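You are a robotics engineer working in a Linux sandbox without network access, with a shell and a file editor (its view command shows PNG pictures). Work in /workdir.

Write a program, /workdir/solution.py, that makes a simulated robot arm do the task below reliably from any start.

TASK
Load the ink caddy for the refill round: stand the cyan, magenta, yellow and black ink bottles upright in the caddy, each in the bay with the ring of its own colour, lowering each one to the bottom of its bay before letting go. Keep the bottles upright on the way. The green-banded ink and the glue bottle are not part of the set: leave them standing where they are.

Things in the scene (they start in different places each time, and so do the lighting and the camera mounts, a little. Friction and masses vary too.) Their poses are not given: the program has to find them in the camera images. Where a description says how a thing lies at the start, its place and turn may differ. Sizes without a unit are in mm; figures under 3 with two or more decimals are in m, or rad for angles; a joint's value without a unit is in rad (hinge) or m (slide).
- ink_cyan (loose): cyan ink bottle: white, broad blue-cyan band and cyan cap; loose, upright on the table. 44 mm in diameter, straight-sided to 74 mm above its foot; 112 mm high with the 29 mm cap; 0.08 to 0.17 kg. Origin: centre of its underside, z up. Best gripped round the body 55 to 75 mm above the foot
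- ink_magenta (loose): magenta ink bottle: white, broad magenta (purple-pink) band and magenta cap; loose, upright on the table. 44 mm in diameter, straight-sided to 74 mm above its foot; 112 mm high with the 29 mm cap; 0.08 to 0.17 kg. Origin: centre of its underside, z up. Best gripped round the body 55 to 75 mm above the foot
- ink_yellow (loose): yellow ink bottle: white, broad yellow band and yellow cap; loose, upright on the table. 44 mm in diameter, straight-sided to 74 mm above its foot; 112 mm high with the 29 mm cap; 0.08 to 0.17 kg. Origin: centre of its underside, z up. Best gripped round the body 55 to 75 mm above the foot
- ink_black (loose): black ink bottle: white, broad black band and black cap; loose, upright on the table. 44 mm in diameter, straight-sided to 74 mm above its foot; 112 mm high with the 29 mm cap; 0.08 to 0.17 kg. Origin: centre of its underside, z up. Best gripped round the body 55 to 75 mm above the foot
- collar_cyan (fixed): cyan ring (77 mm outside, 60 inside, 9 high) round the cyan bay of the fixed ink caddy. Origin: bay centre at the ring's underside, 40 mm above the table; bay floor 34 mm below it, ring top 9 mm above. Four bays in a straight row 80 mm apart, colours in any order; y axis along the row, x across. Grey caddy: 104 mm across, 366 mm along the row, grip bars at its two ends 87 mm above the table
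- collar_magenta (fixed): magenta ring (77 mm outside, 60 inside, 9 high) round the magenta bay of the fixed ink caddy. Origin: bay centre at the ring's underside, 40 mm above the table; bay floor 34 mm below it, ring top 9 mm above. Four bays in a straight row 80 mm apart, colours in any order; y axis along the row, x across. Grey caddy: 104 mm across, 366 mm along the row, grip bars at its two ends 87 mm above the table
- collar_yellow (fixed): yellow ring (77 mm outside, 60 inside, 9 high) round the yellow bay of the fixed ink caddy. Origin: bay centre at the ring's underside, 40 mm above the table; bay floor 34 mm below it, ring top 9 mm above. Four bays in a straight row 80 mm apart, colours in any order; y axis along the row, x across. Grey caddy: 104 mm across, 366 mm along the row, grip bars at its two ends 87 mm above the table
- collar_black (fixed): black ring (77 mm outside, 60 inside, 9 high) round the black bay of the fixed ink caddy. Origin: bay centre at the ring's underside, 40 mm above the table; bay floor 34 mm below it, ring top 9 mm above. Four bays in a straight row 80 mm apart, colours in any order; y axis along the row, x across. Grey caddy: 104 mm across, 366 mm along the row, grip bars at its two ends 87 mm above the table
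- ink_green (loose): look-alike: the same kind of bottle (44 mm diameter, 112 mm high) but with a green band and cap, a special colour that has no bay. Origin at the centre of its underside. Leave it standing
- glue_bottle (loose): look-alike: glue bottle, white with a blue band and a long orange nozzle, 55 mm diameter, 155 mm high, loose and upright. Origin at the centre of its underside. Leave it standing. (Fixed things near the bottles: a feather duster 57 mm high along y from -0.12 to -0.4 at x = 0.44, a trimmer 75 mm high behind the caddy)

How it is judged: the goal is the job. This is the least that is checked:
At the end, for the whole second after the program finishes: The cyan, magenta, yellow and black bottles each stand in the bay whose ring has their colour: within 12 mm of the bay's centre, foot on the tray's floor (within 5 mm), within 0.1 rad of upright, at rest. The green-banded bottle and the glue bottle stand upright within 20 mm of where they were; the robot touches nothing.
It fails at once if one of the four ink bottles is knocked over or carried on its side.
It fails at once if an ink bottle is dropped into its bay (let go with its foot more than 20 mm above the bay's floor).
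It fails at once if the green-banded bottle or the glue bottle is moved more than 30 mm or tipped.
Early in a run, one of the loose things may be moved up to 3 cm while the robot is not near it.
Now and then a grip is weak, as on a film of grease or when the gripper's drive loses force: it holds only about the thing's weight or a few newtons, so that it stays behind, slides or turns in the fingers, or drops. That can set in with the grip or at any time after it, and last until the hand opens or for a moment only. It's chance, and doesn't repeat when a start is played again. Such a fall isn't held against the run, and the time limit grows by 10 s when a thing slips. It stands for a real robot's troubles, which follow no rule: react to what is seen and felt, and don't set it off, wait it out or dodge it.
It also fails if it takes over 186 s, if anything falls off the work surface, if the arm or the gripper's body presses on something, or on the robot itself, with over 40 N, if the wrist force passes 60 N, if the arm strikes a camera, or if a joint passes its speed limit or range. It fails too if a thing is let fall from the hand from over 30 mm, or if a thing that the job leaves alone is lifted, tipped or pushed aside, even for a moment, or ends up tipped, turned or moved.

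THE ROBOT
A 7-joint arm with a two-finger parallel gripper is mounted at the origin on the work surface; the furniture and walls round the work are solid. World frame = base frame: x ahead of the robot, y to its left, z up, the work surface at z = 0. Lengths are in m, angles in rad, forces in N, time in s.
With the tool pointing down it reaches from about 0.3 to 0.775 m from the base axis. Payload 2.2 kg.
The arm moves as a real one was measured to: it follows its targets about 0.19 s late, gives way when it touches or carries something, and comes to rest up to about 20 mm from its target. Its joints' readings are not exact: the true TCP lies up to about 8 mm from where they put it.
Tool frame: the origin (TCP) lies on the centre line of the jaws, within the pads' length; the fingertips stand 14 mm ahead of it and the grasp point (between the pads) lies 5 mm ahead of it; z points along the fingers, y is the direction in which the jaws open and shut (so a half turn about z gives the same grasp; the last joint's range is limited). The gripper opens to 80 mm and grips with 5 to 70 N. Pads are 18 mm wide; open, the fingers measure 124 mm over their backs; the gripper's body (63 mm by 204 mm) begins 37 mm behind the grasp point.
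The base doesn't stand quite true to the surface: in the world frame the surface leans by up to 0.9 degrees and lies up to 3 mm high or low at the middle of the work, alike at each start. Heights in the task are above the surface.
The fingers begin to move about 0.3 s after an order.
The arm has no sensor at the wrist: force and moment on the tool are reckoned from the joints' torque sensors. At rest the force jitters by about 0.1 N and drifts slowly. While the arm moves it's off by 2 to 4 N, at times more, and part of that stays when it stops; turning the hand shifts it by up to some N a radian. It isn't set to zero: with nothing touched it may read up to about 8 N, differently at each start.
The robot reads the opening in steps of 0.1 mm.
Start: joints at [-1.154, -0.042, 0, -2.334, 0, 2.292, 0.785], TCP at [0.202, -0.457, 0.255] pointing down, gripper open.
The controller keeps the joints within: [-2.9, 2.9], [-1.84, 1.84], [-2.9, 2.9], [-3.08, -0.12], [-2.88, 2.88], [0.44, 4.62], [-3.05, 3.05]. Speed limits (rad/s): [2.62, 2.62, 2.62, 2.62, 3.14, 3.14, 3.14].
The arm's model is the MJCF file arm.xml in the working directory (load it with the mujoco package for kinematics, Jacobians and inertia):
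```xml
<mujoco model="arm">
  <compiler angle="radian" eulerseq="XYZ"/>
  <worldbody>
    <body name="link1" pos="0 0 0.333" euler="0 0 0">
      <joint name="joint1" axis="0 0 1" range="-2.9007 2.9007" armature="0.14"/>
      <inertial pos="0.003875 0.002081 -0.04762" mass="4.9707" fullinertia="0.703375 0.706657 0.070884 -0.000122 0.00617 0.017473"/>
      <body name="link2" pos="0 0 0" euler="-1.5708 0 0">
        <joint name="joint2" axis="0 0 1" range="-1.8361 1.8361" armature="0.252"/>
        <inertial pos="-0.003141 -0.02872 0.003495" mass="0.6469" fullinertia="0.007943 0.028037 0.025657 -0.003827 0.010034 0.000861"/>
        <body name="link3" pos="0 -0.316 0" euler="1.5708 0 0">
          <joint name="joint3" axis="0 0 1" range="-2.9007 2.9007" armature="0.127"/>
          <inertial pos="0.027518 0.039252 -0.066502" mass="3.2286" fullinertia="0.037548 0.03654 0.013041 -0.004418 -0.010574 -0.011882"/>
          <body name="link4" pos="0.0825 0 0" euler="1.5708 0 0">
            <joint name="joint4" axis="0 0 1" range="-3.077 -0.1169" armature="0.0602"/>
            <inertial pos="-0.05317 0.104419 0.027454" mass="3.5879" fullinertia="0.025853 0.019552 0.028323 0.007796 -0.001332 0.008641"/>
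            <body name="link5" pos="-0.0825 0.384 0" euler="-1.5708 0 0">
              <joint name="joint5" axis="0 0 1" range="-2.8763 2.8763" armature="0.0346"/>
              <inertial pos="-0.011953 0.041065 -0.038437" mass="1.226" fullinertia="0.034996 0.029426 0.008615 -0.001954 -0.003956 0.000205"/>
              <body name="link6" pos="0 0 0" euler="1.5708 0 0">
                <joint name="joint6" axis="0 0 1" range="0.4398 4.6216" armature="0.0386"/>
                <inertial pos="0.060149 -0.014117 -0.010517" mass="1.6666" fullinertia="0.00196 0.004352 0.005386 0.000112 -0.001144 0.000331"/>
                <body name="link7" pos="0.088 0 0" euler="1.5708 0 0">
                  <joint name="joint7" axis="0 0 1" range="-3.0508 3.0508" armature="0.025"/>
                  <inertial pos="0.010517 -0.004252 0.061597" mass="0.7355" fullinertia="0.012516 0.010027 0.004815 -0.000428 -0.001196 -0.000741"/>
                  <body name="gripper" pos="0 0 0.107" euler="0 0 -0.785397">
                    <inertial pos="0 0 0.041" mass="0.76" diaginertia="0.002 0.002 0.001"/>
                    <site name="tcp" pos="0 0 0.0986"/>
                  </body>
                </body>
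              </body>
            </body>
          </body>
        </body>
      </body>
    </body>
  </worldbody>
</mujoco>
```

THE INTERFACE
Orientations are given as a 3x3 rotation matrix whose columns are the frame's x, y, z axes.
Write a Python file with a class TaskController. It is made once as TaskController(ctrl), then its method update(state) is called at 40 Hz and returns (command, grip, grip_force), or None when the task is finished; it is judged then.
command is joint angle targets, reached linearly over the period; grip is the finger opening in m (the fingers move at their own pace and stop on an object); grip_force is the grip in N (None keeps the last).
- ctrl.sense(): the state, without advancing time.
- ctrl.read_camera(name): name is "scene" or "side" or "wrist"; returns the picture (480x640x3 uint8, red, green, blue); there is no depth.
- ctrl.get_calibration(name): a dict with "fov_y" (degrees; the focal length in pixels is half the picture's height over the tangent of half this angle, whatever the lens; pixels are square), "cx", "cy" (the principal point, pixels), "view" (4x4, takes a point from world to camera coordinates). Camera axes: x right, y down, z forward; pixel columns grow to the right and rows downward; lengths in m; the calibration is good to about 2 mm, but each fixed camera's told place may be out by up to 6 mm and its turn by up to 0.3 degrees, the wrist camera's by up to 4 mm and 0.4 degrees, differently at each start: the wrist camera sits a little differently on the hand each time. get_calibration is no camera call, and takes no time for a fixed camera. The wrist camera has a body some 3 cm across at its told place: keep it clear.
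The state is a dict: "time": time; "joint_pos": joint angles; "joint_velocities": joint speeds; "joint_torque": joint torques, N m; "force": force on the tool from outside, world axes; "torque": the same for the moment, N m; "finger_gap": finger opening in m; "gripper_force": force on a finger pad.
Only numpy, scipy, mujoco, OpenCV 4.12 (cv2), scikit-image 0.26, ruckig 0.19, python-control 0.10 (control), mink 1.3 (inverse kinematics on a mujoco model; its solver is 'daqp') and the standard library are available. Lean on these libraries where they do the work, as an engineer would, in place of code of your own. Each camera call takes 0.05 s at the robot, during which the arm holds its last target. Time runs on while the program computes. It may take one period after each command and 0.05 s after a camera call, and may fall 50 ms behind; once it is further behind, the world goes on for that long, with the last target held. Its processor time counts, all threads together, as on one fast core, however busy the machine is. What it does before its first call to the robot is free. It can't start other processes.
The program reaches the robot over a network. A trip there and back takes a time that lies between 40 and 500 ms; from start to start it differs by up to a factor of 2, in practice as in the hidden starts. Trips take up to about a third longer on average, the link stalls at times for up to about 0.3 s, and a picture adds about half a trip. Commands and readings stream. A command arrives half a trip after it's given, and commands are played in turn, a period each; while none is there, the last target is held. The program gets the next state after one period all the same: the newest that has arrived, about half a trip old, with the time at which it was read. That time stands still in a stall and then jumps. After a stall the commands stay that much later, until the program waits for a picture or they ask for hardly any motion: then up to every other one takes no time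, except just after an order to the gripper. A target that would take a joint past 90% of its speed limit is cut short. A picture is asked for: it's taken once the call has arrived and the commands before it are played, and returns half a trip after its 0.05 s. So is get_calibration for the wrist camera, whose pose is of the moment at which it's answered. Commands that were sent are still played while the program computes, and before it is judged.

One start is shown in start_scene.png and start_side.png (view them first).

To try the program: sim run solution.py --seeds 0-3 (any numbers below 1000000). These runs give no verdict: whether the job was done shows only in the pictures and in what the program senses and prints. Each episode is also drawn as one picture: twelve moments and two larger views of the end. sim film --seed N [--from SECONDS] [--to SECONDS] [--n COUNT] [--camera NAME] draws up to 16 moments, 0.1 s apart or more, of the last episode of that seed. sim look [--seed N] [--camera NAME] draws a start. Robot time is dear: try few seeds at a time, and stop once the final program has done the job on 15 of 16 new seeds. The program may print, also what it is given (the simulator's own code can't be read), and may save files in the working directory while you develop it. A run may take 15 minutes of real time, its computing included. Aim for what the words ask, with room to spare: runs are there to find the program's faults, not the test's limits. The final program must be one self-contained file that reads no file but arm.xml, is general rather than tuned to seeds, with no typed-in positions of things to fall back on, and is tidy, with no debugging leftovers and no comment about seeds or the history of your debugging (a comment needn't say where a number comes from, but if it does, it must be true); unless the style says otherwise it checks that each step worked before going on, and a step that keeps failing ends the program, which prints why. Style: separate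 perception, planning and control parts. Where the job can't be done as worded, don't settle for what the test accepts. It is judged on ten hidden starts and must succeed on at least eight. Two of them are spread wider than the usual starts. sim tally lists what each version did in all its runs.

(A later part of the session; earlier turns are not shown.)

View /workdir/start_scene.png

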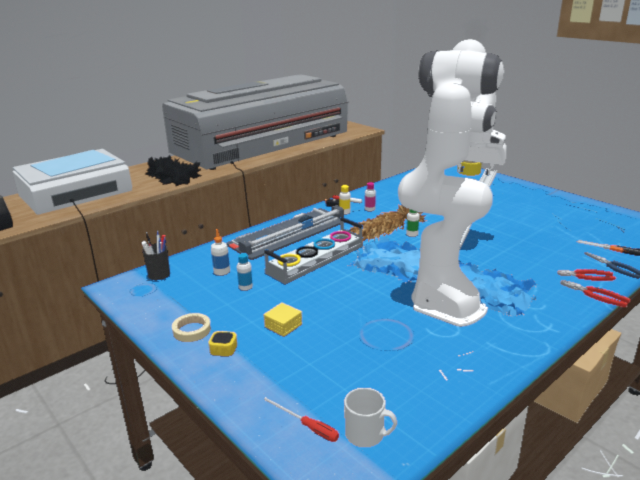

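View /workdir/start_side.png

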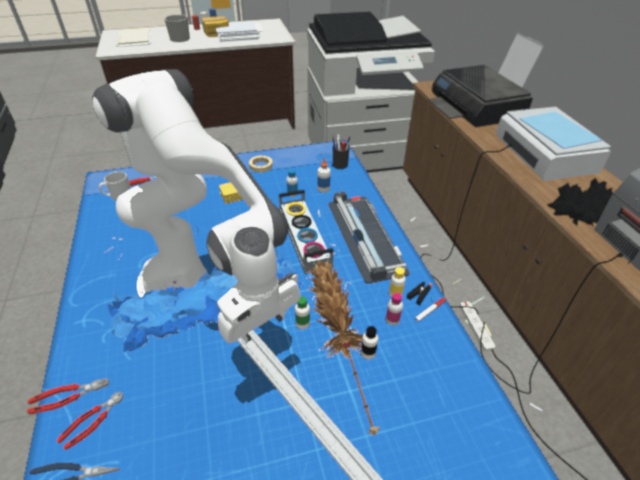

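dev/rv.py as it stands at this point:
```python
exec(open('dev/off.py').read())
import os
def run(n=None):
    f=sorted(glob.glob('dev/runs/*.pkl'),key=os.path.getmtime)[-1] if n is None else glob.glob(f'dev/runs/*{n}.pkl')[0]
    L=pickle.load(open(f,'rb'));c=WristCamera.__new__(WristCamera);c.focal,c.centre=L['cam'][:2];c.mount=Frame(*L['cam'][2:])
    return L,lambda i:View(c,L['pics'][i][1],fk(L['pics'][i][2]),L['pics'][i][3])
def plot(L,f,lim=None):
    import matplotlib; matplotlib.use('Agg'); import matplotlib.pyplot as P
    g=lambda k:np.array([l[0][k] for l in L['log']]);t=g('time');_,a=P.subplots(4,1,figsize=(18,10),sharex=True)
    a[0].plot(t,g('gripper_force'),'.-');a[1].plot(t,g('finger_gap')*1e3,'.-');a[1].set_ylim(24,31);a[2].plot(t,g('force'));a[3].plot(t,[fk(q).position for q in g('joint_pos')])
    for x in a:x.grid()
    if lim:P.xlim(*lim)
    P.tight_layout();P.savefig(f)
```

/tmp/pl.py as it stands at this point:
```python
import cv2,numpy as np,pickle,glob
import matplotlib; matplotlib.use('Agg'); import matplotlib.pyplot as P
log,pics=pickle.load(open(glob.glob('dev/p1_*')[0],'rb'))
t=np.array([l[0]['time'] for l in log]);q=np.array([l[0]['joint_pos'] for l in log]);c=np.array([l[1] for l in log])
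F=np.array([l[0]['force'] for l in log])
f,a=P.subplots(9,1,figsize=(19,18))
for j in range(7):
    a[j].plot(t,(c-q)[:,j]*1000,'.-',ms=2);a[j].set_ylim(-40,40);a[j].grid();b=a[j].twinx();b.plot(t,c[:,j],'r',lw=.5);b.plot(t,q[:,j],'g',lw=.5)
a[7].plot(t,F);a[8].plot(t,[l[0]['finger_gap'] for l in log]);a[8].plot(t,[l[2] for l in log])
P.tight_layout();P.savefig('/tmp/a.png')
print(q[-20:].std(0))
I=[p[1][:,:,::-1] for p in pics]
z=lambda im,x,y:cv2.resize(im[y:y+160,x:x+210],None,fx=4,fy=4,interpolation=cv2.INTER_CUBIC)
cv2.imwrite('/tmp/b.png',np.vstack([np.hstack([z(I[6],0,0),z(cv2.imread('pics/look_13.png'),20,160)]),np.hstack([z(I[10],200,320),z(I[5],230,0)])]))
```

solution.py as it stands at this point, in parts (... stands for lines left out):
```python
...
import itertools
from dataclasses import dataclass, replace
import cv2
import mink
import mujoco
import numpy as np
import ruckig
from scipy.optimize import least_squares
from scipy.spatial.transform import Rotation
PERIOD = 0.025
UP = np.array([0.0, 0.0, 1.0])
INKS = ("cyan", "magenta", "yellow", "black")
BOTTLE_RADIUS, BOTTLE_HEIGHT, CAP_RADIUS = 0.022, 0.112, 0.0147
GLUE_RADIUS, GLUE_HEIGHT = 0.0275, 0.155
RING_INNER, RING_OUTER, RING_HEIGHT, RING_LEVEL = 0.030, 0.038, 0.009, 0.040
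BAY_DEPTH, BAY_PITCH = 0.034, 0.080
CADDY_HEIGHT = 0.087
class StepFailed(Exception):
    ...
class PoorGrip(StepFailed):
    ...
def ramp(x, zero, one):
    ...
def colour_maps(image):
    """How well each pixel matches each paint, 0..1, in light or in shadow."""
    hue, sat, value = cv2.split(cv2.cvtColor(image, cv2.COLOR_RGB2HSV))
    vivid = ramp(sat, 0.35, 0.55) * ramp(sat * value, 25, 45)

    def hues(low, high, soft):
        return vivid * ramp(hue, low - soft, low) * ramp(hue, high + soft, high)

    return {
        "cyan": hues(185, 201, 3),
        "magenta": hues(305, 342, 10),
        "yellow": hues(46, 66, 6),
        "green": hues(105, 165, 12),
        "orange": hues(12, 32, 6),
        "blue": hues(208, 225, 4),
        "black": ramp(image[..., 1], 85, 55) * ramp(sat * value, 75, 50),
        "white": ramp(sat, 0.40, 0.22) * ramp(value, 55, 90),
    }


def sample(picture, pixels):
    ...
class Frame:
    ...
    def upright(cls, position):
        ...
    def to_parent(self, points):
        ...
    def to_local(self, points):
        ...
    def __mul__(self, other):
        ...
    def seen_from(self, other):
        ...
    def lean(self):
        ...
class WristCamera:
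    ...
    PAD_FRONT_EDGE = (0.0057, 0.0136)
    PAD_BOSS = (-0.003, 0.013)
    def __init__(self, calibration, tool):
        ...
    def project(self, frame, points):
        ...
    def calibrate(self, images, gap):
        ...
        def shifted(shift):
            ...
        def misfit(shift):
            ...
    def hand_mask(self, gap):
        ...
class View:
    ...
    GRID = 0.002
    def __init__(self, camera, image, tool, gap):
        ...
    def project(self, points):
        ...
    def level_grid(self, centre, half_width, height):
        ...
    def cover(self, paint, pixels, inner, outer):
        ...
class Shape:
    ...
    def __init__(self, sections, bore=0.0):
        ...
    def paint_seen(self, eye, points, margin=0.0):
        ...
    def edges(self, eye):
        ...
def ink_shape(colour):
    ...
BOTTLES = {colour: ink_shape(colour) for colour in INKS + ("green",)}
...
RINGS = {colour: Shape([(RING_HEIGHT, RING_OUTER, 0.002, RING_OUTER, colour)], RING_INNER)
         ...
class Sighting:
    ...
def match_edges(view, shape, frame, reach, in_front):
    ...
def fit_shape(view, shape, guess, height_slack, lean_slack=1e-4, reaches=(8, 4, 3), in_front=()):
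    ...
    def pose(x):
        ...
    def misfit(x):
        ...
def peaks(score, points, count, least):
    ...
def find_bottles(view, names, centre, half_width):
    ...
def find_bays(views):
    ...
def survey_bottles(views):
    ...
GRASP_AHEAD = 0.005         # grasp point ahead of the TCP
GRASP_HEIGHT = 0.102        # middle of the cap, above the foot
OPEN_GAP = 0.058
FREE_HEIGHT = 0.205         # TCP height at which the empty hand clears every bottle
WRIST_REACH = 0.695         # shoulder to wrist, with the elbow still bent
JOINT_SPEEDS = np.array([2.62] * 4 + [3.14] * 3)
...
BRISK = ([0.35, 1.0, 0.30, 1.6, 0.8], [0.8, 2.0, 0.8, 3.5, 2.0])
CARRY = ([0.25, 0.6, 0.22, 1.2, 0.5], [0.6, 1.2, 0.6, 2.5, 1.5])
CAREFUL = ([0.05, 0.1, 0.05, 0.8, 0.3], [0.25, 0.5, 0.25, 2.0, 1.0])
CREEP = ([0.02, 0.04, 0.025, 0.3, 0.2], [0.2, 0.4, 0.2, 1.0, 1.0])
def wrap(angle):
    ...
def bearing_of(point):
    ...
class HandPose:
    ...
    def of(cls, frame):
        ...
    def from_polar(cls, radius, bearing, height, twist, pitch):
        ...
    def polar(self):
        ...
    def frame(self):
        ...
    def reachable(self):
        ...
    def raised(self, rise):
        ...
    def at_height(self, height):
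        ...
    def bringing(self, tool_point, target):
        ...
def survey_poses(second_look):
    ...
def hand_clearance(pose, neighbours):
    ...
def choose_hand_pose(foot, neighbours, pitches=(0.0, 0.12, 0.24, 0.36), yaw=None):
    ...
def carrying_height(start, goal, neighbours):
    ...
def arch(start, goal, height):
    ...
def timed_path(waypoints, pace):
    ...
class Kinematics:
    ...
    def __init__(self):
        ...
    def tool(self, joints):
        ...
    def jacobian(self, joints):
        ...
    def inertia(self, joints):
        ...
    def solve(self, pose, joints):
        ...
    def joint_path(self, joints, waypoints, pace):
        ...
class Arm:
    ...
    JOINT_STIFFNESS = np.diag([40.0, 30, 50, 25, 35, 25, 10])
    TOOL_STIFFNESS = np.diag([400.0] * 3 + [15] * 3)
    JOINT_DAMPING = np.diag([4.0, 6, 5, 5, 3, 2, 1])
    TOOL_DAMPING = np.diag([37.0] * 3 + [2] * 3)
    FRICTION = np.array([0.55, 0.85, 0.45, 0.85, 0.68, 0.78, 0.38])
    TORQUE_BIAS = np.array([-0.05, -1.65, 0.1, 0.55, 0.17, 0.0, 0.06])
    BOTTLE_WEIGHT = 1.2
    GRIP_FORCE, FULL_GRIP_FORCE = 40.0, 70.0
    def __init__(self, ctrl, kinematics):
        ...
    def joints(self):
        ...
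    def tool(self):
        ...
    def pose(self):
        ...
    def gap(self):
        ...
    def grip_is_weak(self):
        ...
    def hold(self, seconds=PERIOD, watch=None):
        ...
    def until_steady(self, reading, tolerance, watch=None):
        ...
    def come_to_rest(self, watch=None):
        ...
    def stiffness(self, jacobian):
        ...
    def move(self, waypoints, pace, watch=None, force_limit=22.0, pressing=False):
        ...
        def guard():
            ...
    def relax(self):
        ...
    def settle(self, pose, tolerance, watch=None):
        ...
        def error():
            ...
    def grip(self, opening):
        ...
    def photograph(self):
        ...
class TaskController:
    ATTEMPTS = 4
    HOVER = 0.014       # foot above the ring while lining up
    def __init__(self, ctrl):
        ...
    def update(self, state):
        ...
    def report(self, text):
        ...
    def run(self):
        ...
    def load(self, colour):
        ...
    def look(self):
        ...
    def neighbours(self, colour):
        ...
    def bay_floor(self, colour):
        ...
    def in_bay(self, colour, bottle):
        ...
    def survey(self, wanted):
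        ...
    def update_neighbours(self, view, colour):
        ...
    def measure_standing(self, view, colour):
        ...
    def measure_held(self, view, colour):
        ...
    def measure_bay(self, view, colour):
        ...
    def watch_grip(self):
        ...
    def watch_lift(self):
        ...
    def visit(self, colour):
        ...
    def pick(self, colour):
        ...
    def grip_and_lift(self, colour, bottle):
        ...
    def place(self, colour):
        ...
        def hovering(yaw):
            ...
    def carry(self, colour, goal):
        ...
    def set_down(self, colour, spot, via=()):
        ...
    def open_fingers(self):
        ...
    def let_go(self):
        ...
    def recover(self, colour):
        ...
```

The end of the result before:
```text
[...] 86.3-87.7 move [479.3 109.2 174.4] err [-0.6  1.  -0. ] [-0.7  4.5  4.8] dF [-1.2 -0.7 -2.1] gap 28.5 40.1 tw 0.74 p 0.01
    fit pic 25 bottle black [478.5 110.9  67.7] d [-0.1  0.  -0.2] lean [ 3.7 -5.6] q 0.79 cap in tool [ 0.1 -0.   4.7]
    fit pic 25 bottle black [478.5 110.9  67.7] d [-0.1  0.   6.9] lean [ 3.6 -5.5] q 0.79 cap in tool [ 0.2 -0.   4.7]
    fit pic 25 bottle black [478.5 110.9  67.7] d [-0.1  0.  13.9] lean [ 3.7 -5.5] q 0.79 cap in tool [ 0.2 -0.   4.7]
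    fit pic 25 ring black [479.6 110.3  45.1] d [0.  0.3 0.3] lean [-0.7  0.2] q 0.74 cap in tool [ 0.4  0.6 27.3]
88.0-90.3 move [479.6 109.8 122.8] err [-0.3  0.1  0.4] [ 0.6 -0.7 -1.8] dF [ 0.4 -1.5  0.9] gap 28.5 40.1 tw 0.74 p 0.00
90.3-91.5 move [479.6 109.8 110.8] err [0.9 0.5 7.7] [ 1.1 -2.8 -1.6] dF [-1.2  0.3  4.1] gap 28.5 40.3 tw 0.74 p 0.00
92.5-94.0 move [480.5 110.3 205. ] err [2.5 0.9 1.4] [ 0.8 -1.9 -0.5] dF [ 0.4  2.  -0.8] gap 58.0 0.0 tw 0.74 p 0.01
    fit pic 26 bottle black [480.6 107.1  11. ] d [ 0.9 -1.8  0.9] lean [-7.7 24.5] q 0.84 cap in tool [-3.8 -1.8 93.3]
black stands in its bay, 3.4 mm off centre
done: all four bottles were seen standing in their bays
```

```bash
cd /workdir; cat > dev/sum.py <<'E'
exec(open('dev/rv.py').read())
import re
for f in sorted(glob.glob('dev/runs/*.pkl'),key=os.path.getmtime)[-int(sys.argv[1]):]:
    L=pickle.load(open(f,'rb'));ev=[];prev=None
    for st,q,g,h in L['log']:
        if not h: prev=None;continue
        k=st['gripper_force']
        if abs(k-(40 if prev is None else prev))>2.5: ev.append(f"t{st['time']:.2f} F{k:.0f} g{st['finger_gap']*1e3:.1f} {(fk(st['joint_pos']).position*1e3).round().astype(int)}");prev=k
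    Q={}
    for l in L['txt']:
        x=re.search(r'pic (\d+) (\w+) .* q ([\d.]+)',l)
        if x: Q[x[2],x[1]]=max(Q.get((x[2],x[1]),0),float(x[3]))
    print(f[-13:-4],[min(((v,k) for k,v in Q.items() if k[0]==w),default=0) for w in('bottle','ring')],'pitch',max(float(l.split()[-1]) for l in L['txt'][3:] if ' move' in l),*ev,sep='  ')
E
sim run dev/logged.py --seeds 8-15 | grep -v drawn; python3 dev/sum.py 12
```

```text
seed 8: ran (106.85 s, 3.19 s of it while the program computed)
  peaks (forces smoothed over 0.04 s; joint_speed as a share of its limit): {'wrist_N': 6.75, 'joint_speed': 0.5}
  printed:
    [ 32.3 s] yellow stands in its bay, 3.2 mm off centre
    [ 54.8 s] black stands in its bay, 3.7 mm off centre
    [ 79.8 s] magenta stands in its bay, 2.8 mm off centre
    [105.3 s] cyan stands in its bay, 4.3 mm off centre
    [105.3 s] done: all four bottles were seen standing in their bays
    dev/runs/r218277556 [ 79.4   4.8 -79.2]
seed 9: ran (126.36 s, 2.29 s of it while the program computed)
  peaks (forces smoothed over 0.04 s; joint_speed as a share of its limit): {'wrist_N': 4.7, 'joint_speed': 0.39}
  printed:
    [ 28.7 s] magenta stands in its bay, 3.5 mm off centre
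    [ 43.3 s] cyan: the bottle is not seen in the fingers
    [ 67.4 s] cyan: the ring is not seen under the bottle
    [ 90.9 s] cyan: the ring is not seen under the bottle
    [114.5 s] cyan: the ring is not seen under the bottle
    [124.8 s] stopped, job not done: the cyan bottle was not loaded in 4 attempts
    dev/runs/r218286184 [ 78.7   1.8 -79. ]
seed 10: ran (114.2 s, 3.14 s of it while the program computed)
  peaks (forces smoothed over 0.04 s; joint_speed as a share of its limit): {'wrist_N': 5.19, 'joint_speed': 0.45}
  printed:
    [ 30.6 s] black stands in its bay, 2.2 mm off centre
    [ 53.4 s] cyan stands in its bay, 2.9 mm off centre
    [ 61.0 s] yellow: the fingers closed to 35.6 mm, not on the cap
    [ 70.4 s] yellow: the grip has lost force; gripping again
    [ 90.7 s] yellow stands in its bay, 1.7 mm off centre
    [112.6 s] magenta stands in its bay, 2.4 mm off centre
    [112.6 s] done: all four bottles were seen standing in their bays
    dev/runs/r218277960 [ 80.9   5.9 -81.6]
seed 11: ran (107.22 s, 3.29 s of it while the program computed)
  peaks (forces smoothed over 0.04 s; joint_speed as a share of its limit): {'wrist_N': 6.23, 'joint_speed': 0.39}
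  printed:
    [ 16.6 s] cyan: the grip has lost force; gripping again
    [ 35.8 s] cyan stands in its bay, 4.1 mm off centre
    [ 58.2 s] magenta stands in its bay, 4.1 mm off centre
    [ 82.5 s] black stands in its bay, 3.4 mm off centre
    [105.7 s] yellow stands in its bay, 4.7 mm off centre
    [105.7 s] done: all four bottles were seen standing in their bays
    dev/runs/r218278286 [ 81.5   2.5 -80.9]
seed 12: ran (107.71 s, 3.31 s of it while the program computed)
  peaks (forces smoothed over 0.04 s; joint_speed as a share of its limit): {'wrist_N': 5.81, 'joint_speed': 0.41}
  printed:
    [ 30.7 s] yellow stands in its bay, 2.6 mm off centre
    [ 55.5 s] black stands in its bay, 1.4 mm off centre
    [ 81.2 s] cyan stands in its bay, 2.1 mm off centre
    [106.2 s] magenta stands in its bay, 2.8 mm off centre
    [106.2 s] done: all four bottles were seen standing in their bays
    dev/runs/r218350208 [ 77.1   3.6 -77.7]
seed 13: ran (109.34 s, 3.17 s of it while the program computed)
  peaks (forces smoothed over 0.04 s; joint_speed as a share of its limit): {'wrist_N': 5.28, 'joint_speed': 0.51}
  printed:
    [ 33.3 s] black stands in its bay, 3.5 mm off centre
    [ 56.6 s] magenta stands in its bay, 2.6 mm off centre
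    [ 82.4 s] cyan stands in its bay, 3.5 mm off centre
    [107.7 s] yellow stands in its bay, 3.3 mm off centre
    [107.7 s] done: all four bottles were seen standing in their bays
    dev/runs/r218356967 [ 78.5   1.5 -78.1]
seed 14: ran (109.02 s, 2.04 s of it while the program computed)
  peaks (forces smoothed over 0.04 s; joint_speed as a share of its limit): {'wrist_N': 5.22, 'joint_speed': 0.49}
  printed:
    [ 16.0 s] cyan: the grip has lost force; gripping again
    [ 28.4 s] cyan: the ring is not seen under the bottle
    [ 51.3 s] cyan: the ring is not seen under the bottle
    [ 74.5 s] cyan: the ring is not seen under the bottle
    [ 97.5 s] cyan: the ring is not seen under the bottle
    [107.4 s] stopped, job not done: the cyan bottle was not loaded in 4 attempts
    dev/runs/r218347291 [ 80.3   2.5 -79.4]
seed 15: ran (155.22 s, 3.03 s of it while the program computed)
  peaks (forces smoothed over 0.04 s; joint_speed as a share of its limit): {'wrist_N': 5.17, 'joint_speed': 0.47}
  printed:
    [ 32.5 s] yellow stands in its bay, 3.0 mm off centre
    [ 55.5 s] magenta stands in its bay, 2.4 mm off centre
    [ 70.8 s] cyan: the ring is not seen under the bottle
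    [ 94.9 s] cyan: the ring is not seen under the bottle
    [119.1 s] cyan: the ring is not seen under the bottle
    [143.2 s] cyan: the ring is not seen under the bottle
    [153.6 s] stopped, job not done: the cyan bottle was not loaded in 4 attempts
    dev/runs/r218389946 [ 77.4   7.  -77.6]
8 run
218186456  [(0.66, ('bottle', '13')), (0.93, ('ring', '7'))]  pitch  0.0
218186876  [(0.55, ('bottle', '18')), (0.56, ('ring', '19'))]  pitch  0.01
218187037  [(0.68, ('bottle', '13')), (0.96, ('ring', '18'))]  pitch  0.01
218188164  [(0.78, ('bottle', '7')), (0.74, ('ring', '25'))]  pitch  0.01
218277556  [(0.64, ('bottle', '7')), (0.99, ('ring', '19'))]  pitch  0.0
218277960  [(0.69, ('bottle', '12')), (0.97, ('ring', '12'))]  pitch  0.01  t17.64 F14 g28.8 [573 398 121]  t17.69 F10 g28.9 [573 398 121]  t17.71 F40 g28.4 [573 398 121]  t17.92 F70 g28.0 [573 398 121]  t70.41 F26 g28.6 [ 622 -352  118]  t70.44 F22 g28.7 [ 622 -352  118]
218278286  [(0.64, ('bottle', '14')), (0.94, ('ring', '13'))]  pitch  0.01  t16.61 F17 g28.8 [529 297 122]  t16.63 F9 g28.9 [529 297 122]  t16.68 F40 g28.5 [529 297 122]  t16.98 F70 g28.0 [529 297 122]
218286184  [(0.44, ('bottle', '11')), (0, ('ring', '15'))]  pitch  0.0
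218347291  [(0.51, ('bottle', '15')), (0, ('ring', '11'))]  pitch  0.01  t16.04 F30 g28.6 [495 526 113]  t16.07 F14 g28.8 [495 526 113]  t16.65 F8 g28.9 [496 527 114]
218350208  [(0.67, ('bottle', '13')), (1.0, ('ring', '12'))]  pitch  0.0
218356967  [(0.59, ('bottle', '18')), (0.56, ('ring', '18'))]  pitch  0.01
218389946  [(0.5, ('bottle', '22')), (0, ('ring', '22'))]  pitch  0.01  t41.43 F33 g28.5 [538 336 121]  t41.48 F30 g28.6 [538 336 121]
```

```bash
cd /workdir; grep -B6 -A5 "fingers closed" dev/runs/r218277960.txt; python3 - <<'E'
exec(open('dev/rv.py').read())
O=[];H=[];W=[]
for n,i in ((218286184,11),(218347291,11),(218389946,22),(218186876,19),(218356967,18)):
    L,V=run(n);v=V(i);c=lambda a:cv2.resize(a[150:450,225:415],None,fx=2,fy=2,interpolation=0)
    O.append(c(v.image[...,::-1].astype(np.uint8)));h=cv2.cvtColor(v.image,cv2.COLOR_RGB2HSV)[...,0]
    H.append(c(cv2.applyColorMap(np.uint8(ramp(h,192,216)*255),cv2.COLORMAP_JET)))
    W.append(c(np.uint8(255*np.dstack([v.paint['cyan'],v.paint['white'],v.paint['black']]))))
    print(n,v.image[420,310],v.image[470,150])
sheet(O+H+W,'/tmp/a.png')
L,V=run(218277960)
print([(round(s['time'],3),round(s['finger_gap']*1e3,1),g) for s,q,g,h in L['log'] if 60.3<s['time']<61.4])
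E
```

View /tmp/a.png

```text
cyan stands in its bay, 2.9 mm off centre
53.4-55.6 move [ 621.9 -354.3  205. ] err [-0.8 -0.4 -0.8] [-5.8  4.9  4. ] dF [-3.3  0.8  0. ] gap 58.0 0.0 tw 0.00 p 0.00
    fit pic 15 bottle yellow [ 621.5 -356.2   10.5] d [-0.4 -1.5 -0.9] lean [ 1.2 19.9] q 1.00 cap in tool [ 0.2 -1.4 92. ]
56.1-57.7 move [ 621.5 -356.2  151.5] err [-1.1 -0.3 -0.2] [ 1.1  0.5 -5.2] dF [ 0.3  0.9 -0.2] gap 58.0 0.0 tw 0.01 p 0.00
    fit pic 16 bottle yellow [ 622.  -354.9   10.7] d [-0.3 -1.4 -0.5] lean [ 1.  18.2] q 1.00 cap in tool [-0.3 -3.8 38.6]
58.1-60.0 move [ 622.1 -353.1  117.7] err [ 0.5  1.6 -0.1] [2.5 0.1 3.8] dF [ 0.3 -1.4 -0.1] gap 58.0 0.0 tw 0.00 p 0.00
yellow: the fingers closed to 35.6 mm, not on the cap
62.4-64.0 move [ 622.7 -351.5  205. ] err [ 2.6 -1.6 -1.1] [-0.5 -3.4  0. ] dF [ 0.9  3.3 -0.4] gap 58.0 0.0 tw 0.00 p -0.00
64.0-65.0 move [ 622.  -354.9  205. ] err [ 0.6 -0.3 -0.8] [-2.   0.1  1.9] dF [0.5 0.2 1.2] gap 58.0 0.0 tw 0.00 p 0.00
    fit pic 17 bottle yellow [ 622.  -355.4   10.4] d [-0.3 -1.5 -0.8] lean [ 0.9 19.9] q 1.00 cap in tool [-1.4 -1.5 91.9]
65.3-67.0 move [ 622.  -355.4  151.4] err [-3.   0.6  0.6] [ 0.1  3.8 -1.9] dF [ 0.4 -2.4 -1.1] gap 58.0 0.0 tw 0.00 p 0.00
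    fit pic 18 bottle yellow [ 622.4 -354.2   10.7] d [-0.3 -1.4 -0.6] lean [ 1.1 18.8] q 1.00 cap in tool [ 1.9 -4.  39.3]
218286184 [  0.  75. 112.] [98. 98. 99.]
218347291 [  0.  77. 114.] [130. 127. 129.]
218389946 [  0.  94. 143.] [124. 125. 128.]
218186876 [  0.  73. 112.] [79. 79. 83.]
218356967 [ 0. 63. 95.] [118. 119. 122.]
[(60.308, 58.0, 0.0), (60.342, 58.0, 0.0), (60.367, 58.0, 0.0), (60.392, 58.0, 0.0), (60.417, 58.0, 0.0), (60.45, 58.0, 0.0), (60.475, 58.0, 0.0), (60.5, 58.0, 0.0), (60.5, 58.0, 0.0), (60.508, 58.0, 0.0), (60.533, 58.0, 0.0), (60.9, 35.6, 0.0), (60.925, 35.6, 0.0), (60.95, 35.6, 0.0), (60.975, 35.6, 0.0), (60.992, 35.6, 0.0), (61.008, 35.6, 0.0), (61.033, 35.6, 0.0), (61.317, 35.6, 0.0), (61.342, 35.6, 0.0), (61.367, 35.6, 0.0), (61.375, 35.6, 0.058)]
```

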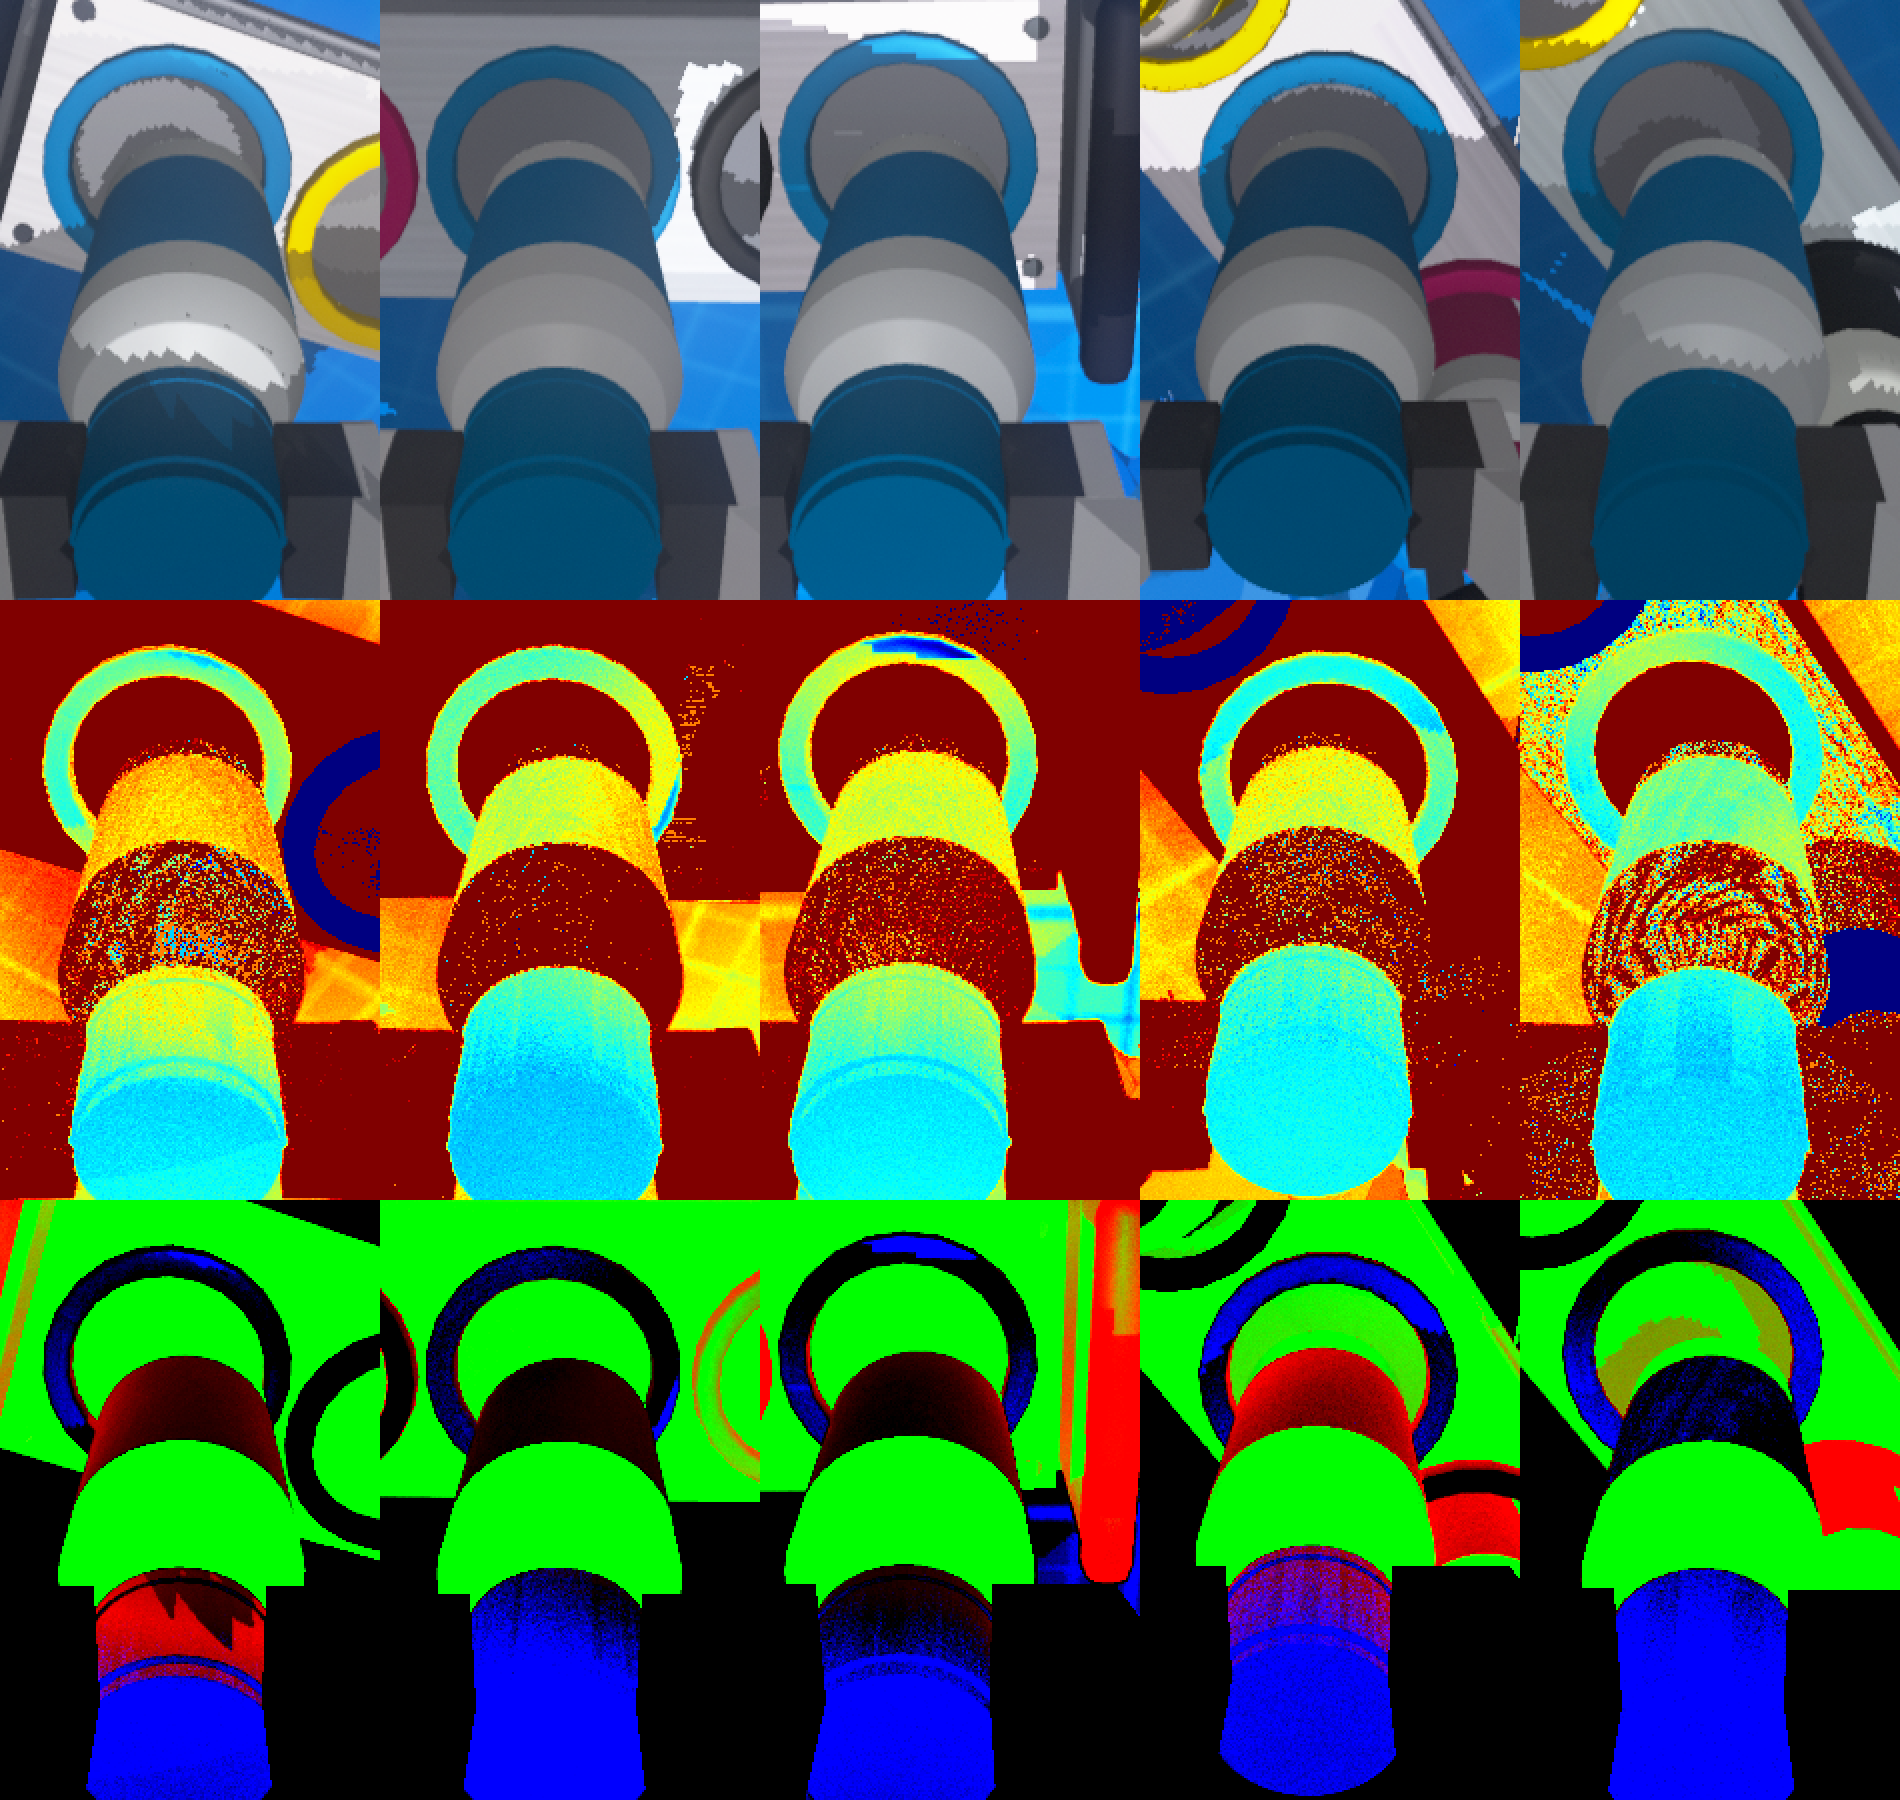

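```bash
cd /workdir; python3 - <<'E'
exec(open('dev/ed.py').read())
ed('b','''    return {
        "cyan": hues(185, 201, 3),''','''    # Glare can give cyan the mat's hue and turn black to grey, so these two are graded.
    return {
        "cyan": hues(180, 212, 6) * (0.55 + 0.45 * ramp(hue, 206, 200)),''',
'ramp(image[..., 1], 85, 55) * ramp(sat * value, 75, 50)','ramp(image[..., 1], 120, 40) * ramp(sat * value, 75, 50)')
E
cat > dev/reg.py <<'E'
exec(open('dev/rv.py').read())
import re
from multiprocessing import Pool
def one(f):
    n=f[-13:-4];L,V=run(n);W=[V(i) for i in range(3)];B=survey_bottles(W);bays=find_bays(W);out=[n,str(len(B)),'bays' if bays else 'NOBAYS'];Q={};first={}
    best={}
    for v in W:
        for k,s in find_bottles(v,BOTTLES,v.frame.position*(1,1,0),.4).items():
            if k not in B or np.linalg.norm(s.frame.position-B[k])>.02: out.append(f'FP:{k}{s.frame.position*1e3}{s.quality:.2f}')
            else: best[k]=max(best.get(k,0),s.quality)
    out.append('minq %s %.2f'%min(best.items(),key=lambda x:x[1]));held={};R=[]
    for l in L['txt']:
        x=re.search(r'pic (\d+) (\w+) (\w+) \[(.*?)\].*lean \[(.*?)\] q ([\d.]+)',l)
        if not x or (x[1],x[2]) in Q: continue
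        i,w,c=int(x[1]),x[2],x[3];p=np.array(x[4].split(),float)/1e3;v=V(i);Q[x[1],x[2]]=1
        if w=='ring': s=fit_shape(v,RINGS[c],Frame.upright(bays[c]),.003,.005,reaches=(20,10,4,3),in_front=[(BOTTLES[c],held[i])])
        elif L['pics'][i][3]<.035: w='held';s=fit_shape(v,BOTTLES[c],Frame.upright(p),.01,.02,reaches=(14,8,4,3));held[i]=s.frame
        else:
            if c not in first:
                first[c]=1
                if np.linalg.norm((p-B[c])[:2])>.012: out.append(f'MOVED {c} {(p-B[c])*1e3}')
            r=find_bottles(v,[c],p+(.004,-.003,0),.08).get(c)
            s=fit_shape(v,BOTTLES[c],r.frame,.01,.01) if r else Sighting(Frame.upright(p),0);R.append(('rough',c,r.quality if r else 0,0,n,i))
        R.append((w,c,s.quality,np.linalg.norm(s.frame.position-p)*1e3*(float(x[6])>.6),n,i))
    return ' '.join(out),R
with Pool(4) as P: res=P.map(one,sorted(glob.glob('dev/runs/*.pkl')))
R=sum([r[1] for r in res],[])
for r in res: print(r[0])
for w in('rough','bottle','held','ring'):
    for c in INKS:
        x=sorted([r for r in R if r[:2]==(w,c)],key=lambda r:r[2]);print(w,c,len(x),[(round(r[2],2),r[4],r[5]) for r in x[:3]],'maxdev %.1f'%max(r[3] for r in x))
E
OMP_NUM_THREADS=1 python3 dev/reg.py
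python3 - <<'E'
import numpy as np,pickle,glob
log,pics=pickle.load(open(glob.glob('dev/p1_*')[0],'rb'))
def bp(i,u,v,z):
    c=pics[i][2];f=240/np.tan(np.radians(c['fov_y']/2));T=np.linalg.inv(c['view']);r=T[:3,:3]@[(u-c['cx'])/f,(v-c['cy'])/f,1];return (T[:3,3]+r*(z-T[2,3])/r[2]).round(3)
print('cup',bp(0,162,271,0),bp(0,160,230,.15))
E
```

```text
217975343 6 bays FP:yellow[ 623.1 -314.1    3.5]0.99 minq cyan 0.73 MOVED yellow [10.1 31.7  6.8]
218186456 6 bays minq cyan 0.78
218186876 6 bays minq cyan 0.62 MOVED cyan [-7.7 18.5  9.8]
218187037 6 bays FP:magenta[ 640.6 -381.1    9.4]0.95 minq cyan 0.65 MOVED magenta [ 20.9 -10.3   3.6]
218188164 6 bays minq cyan 0.74 MOVED black [25.7 13.1 10.2]
218277556 6 bays minq cyan 0.68 MOVED cyan [19.1  9.4 11.4]
218277960 6 bays minq cyan 0.82
218278286 6 bays minq glue 0.95
218286184 5 bays minq cyan 0.68
218347291 6 bays minq cyan 0.81
218350208 6 bays minq cyan 0.65 MOVED magenta [22.1 11.1  4.5]
218356967 6 bays minq cyan 0.76
218389946 6 bays minq cyan 0.60
rough cyan 56 [(0.54, '218278286', 9), (0.55, '217975343', 13), (0.57, '218278286', 5)] maxdev 0.0
rough magenta 36 [(0.63, '218187037', 16), (0.67, '218356967', 14), (0.67, '218286184', 7)] maxdev 0.0
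rough yellow 36 [(0.59, '217975343', 25), (0.68, '218277556', 4), (0.7, '217975343', 28)] maxdev 0.0
rough black 32 [(0.66, '218278286', 21), (0.67, '218186456', 10), (0.67, '218356967', 4)] maxdev 0.0
bottle cyan 56 [(0.69, '218278286', 9), (0.71, '218286184', 20), (0.71, '218187037', 4)] maxdev 0.9
bottle magenta 36 [(0.8, '218286184', 7), (0.8, '218277556', 20), (0.83, '218186456', 26)] maxdev 0.1
bottle yellow 36 [(0.74, '218278286', 27), (0.81, '218187037', 26), (0.85, '218277556', 8)] maxdev 0.1
bottle black 32 [(0.79, '218356967', 8), (0.8, '217975343', 11), (0.8, '218277556', 14)] maxdev 0.1
held cyan 54 [(0.6, '218186876', 18), (0.61, '218286184', 19), (0.61, '218286184', 15)] maxdev 0.5
held magenta 34 [(0.6, '218278286', 14), (0.63, '218356967', 13), (0.65, '218278286', 13)] maxdev 0.5
held yellow 32 [(0.63, '218277556', 7), (0.64, '218389946', 7), (0.66, '218356967', 25)] maxdev 2.0
held black 31 [(0.65, '218356967', 7), (0.65, '218277556', 13), (0.66, '218350208', 13)] maxdev 0.3
ring cyan 31 [(0.89, '218389946', 18), (0.9, '218286184', 19), (0.9, '218286184', 23)] maxdev 0.1
ring magenta 22 [(0.9, '218286184', 6), (0.94, '217975343', 21), (0.94, '218278286', 13)] maxdev 0.2
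ring yellow 21 [(0.96, '217975343', 27), (0.96, '218389946', 6), (0.97, '218187037', 25)] maxdev 0.2
ring black 20 [(0.72, '218188164', 25), (0.77, '218188164', 24), (0.91, '218277556', 12)] maxdev 0.2
cup [0.715 0.549 0.   ] [0.701 0.541 0.15 ]
```

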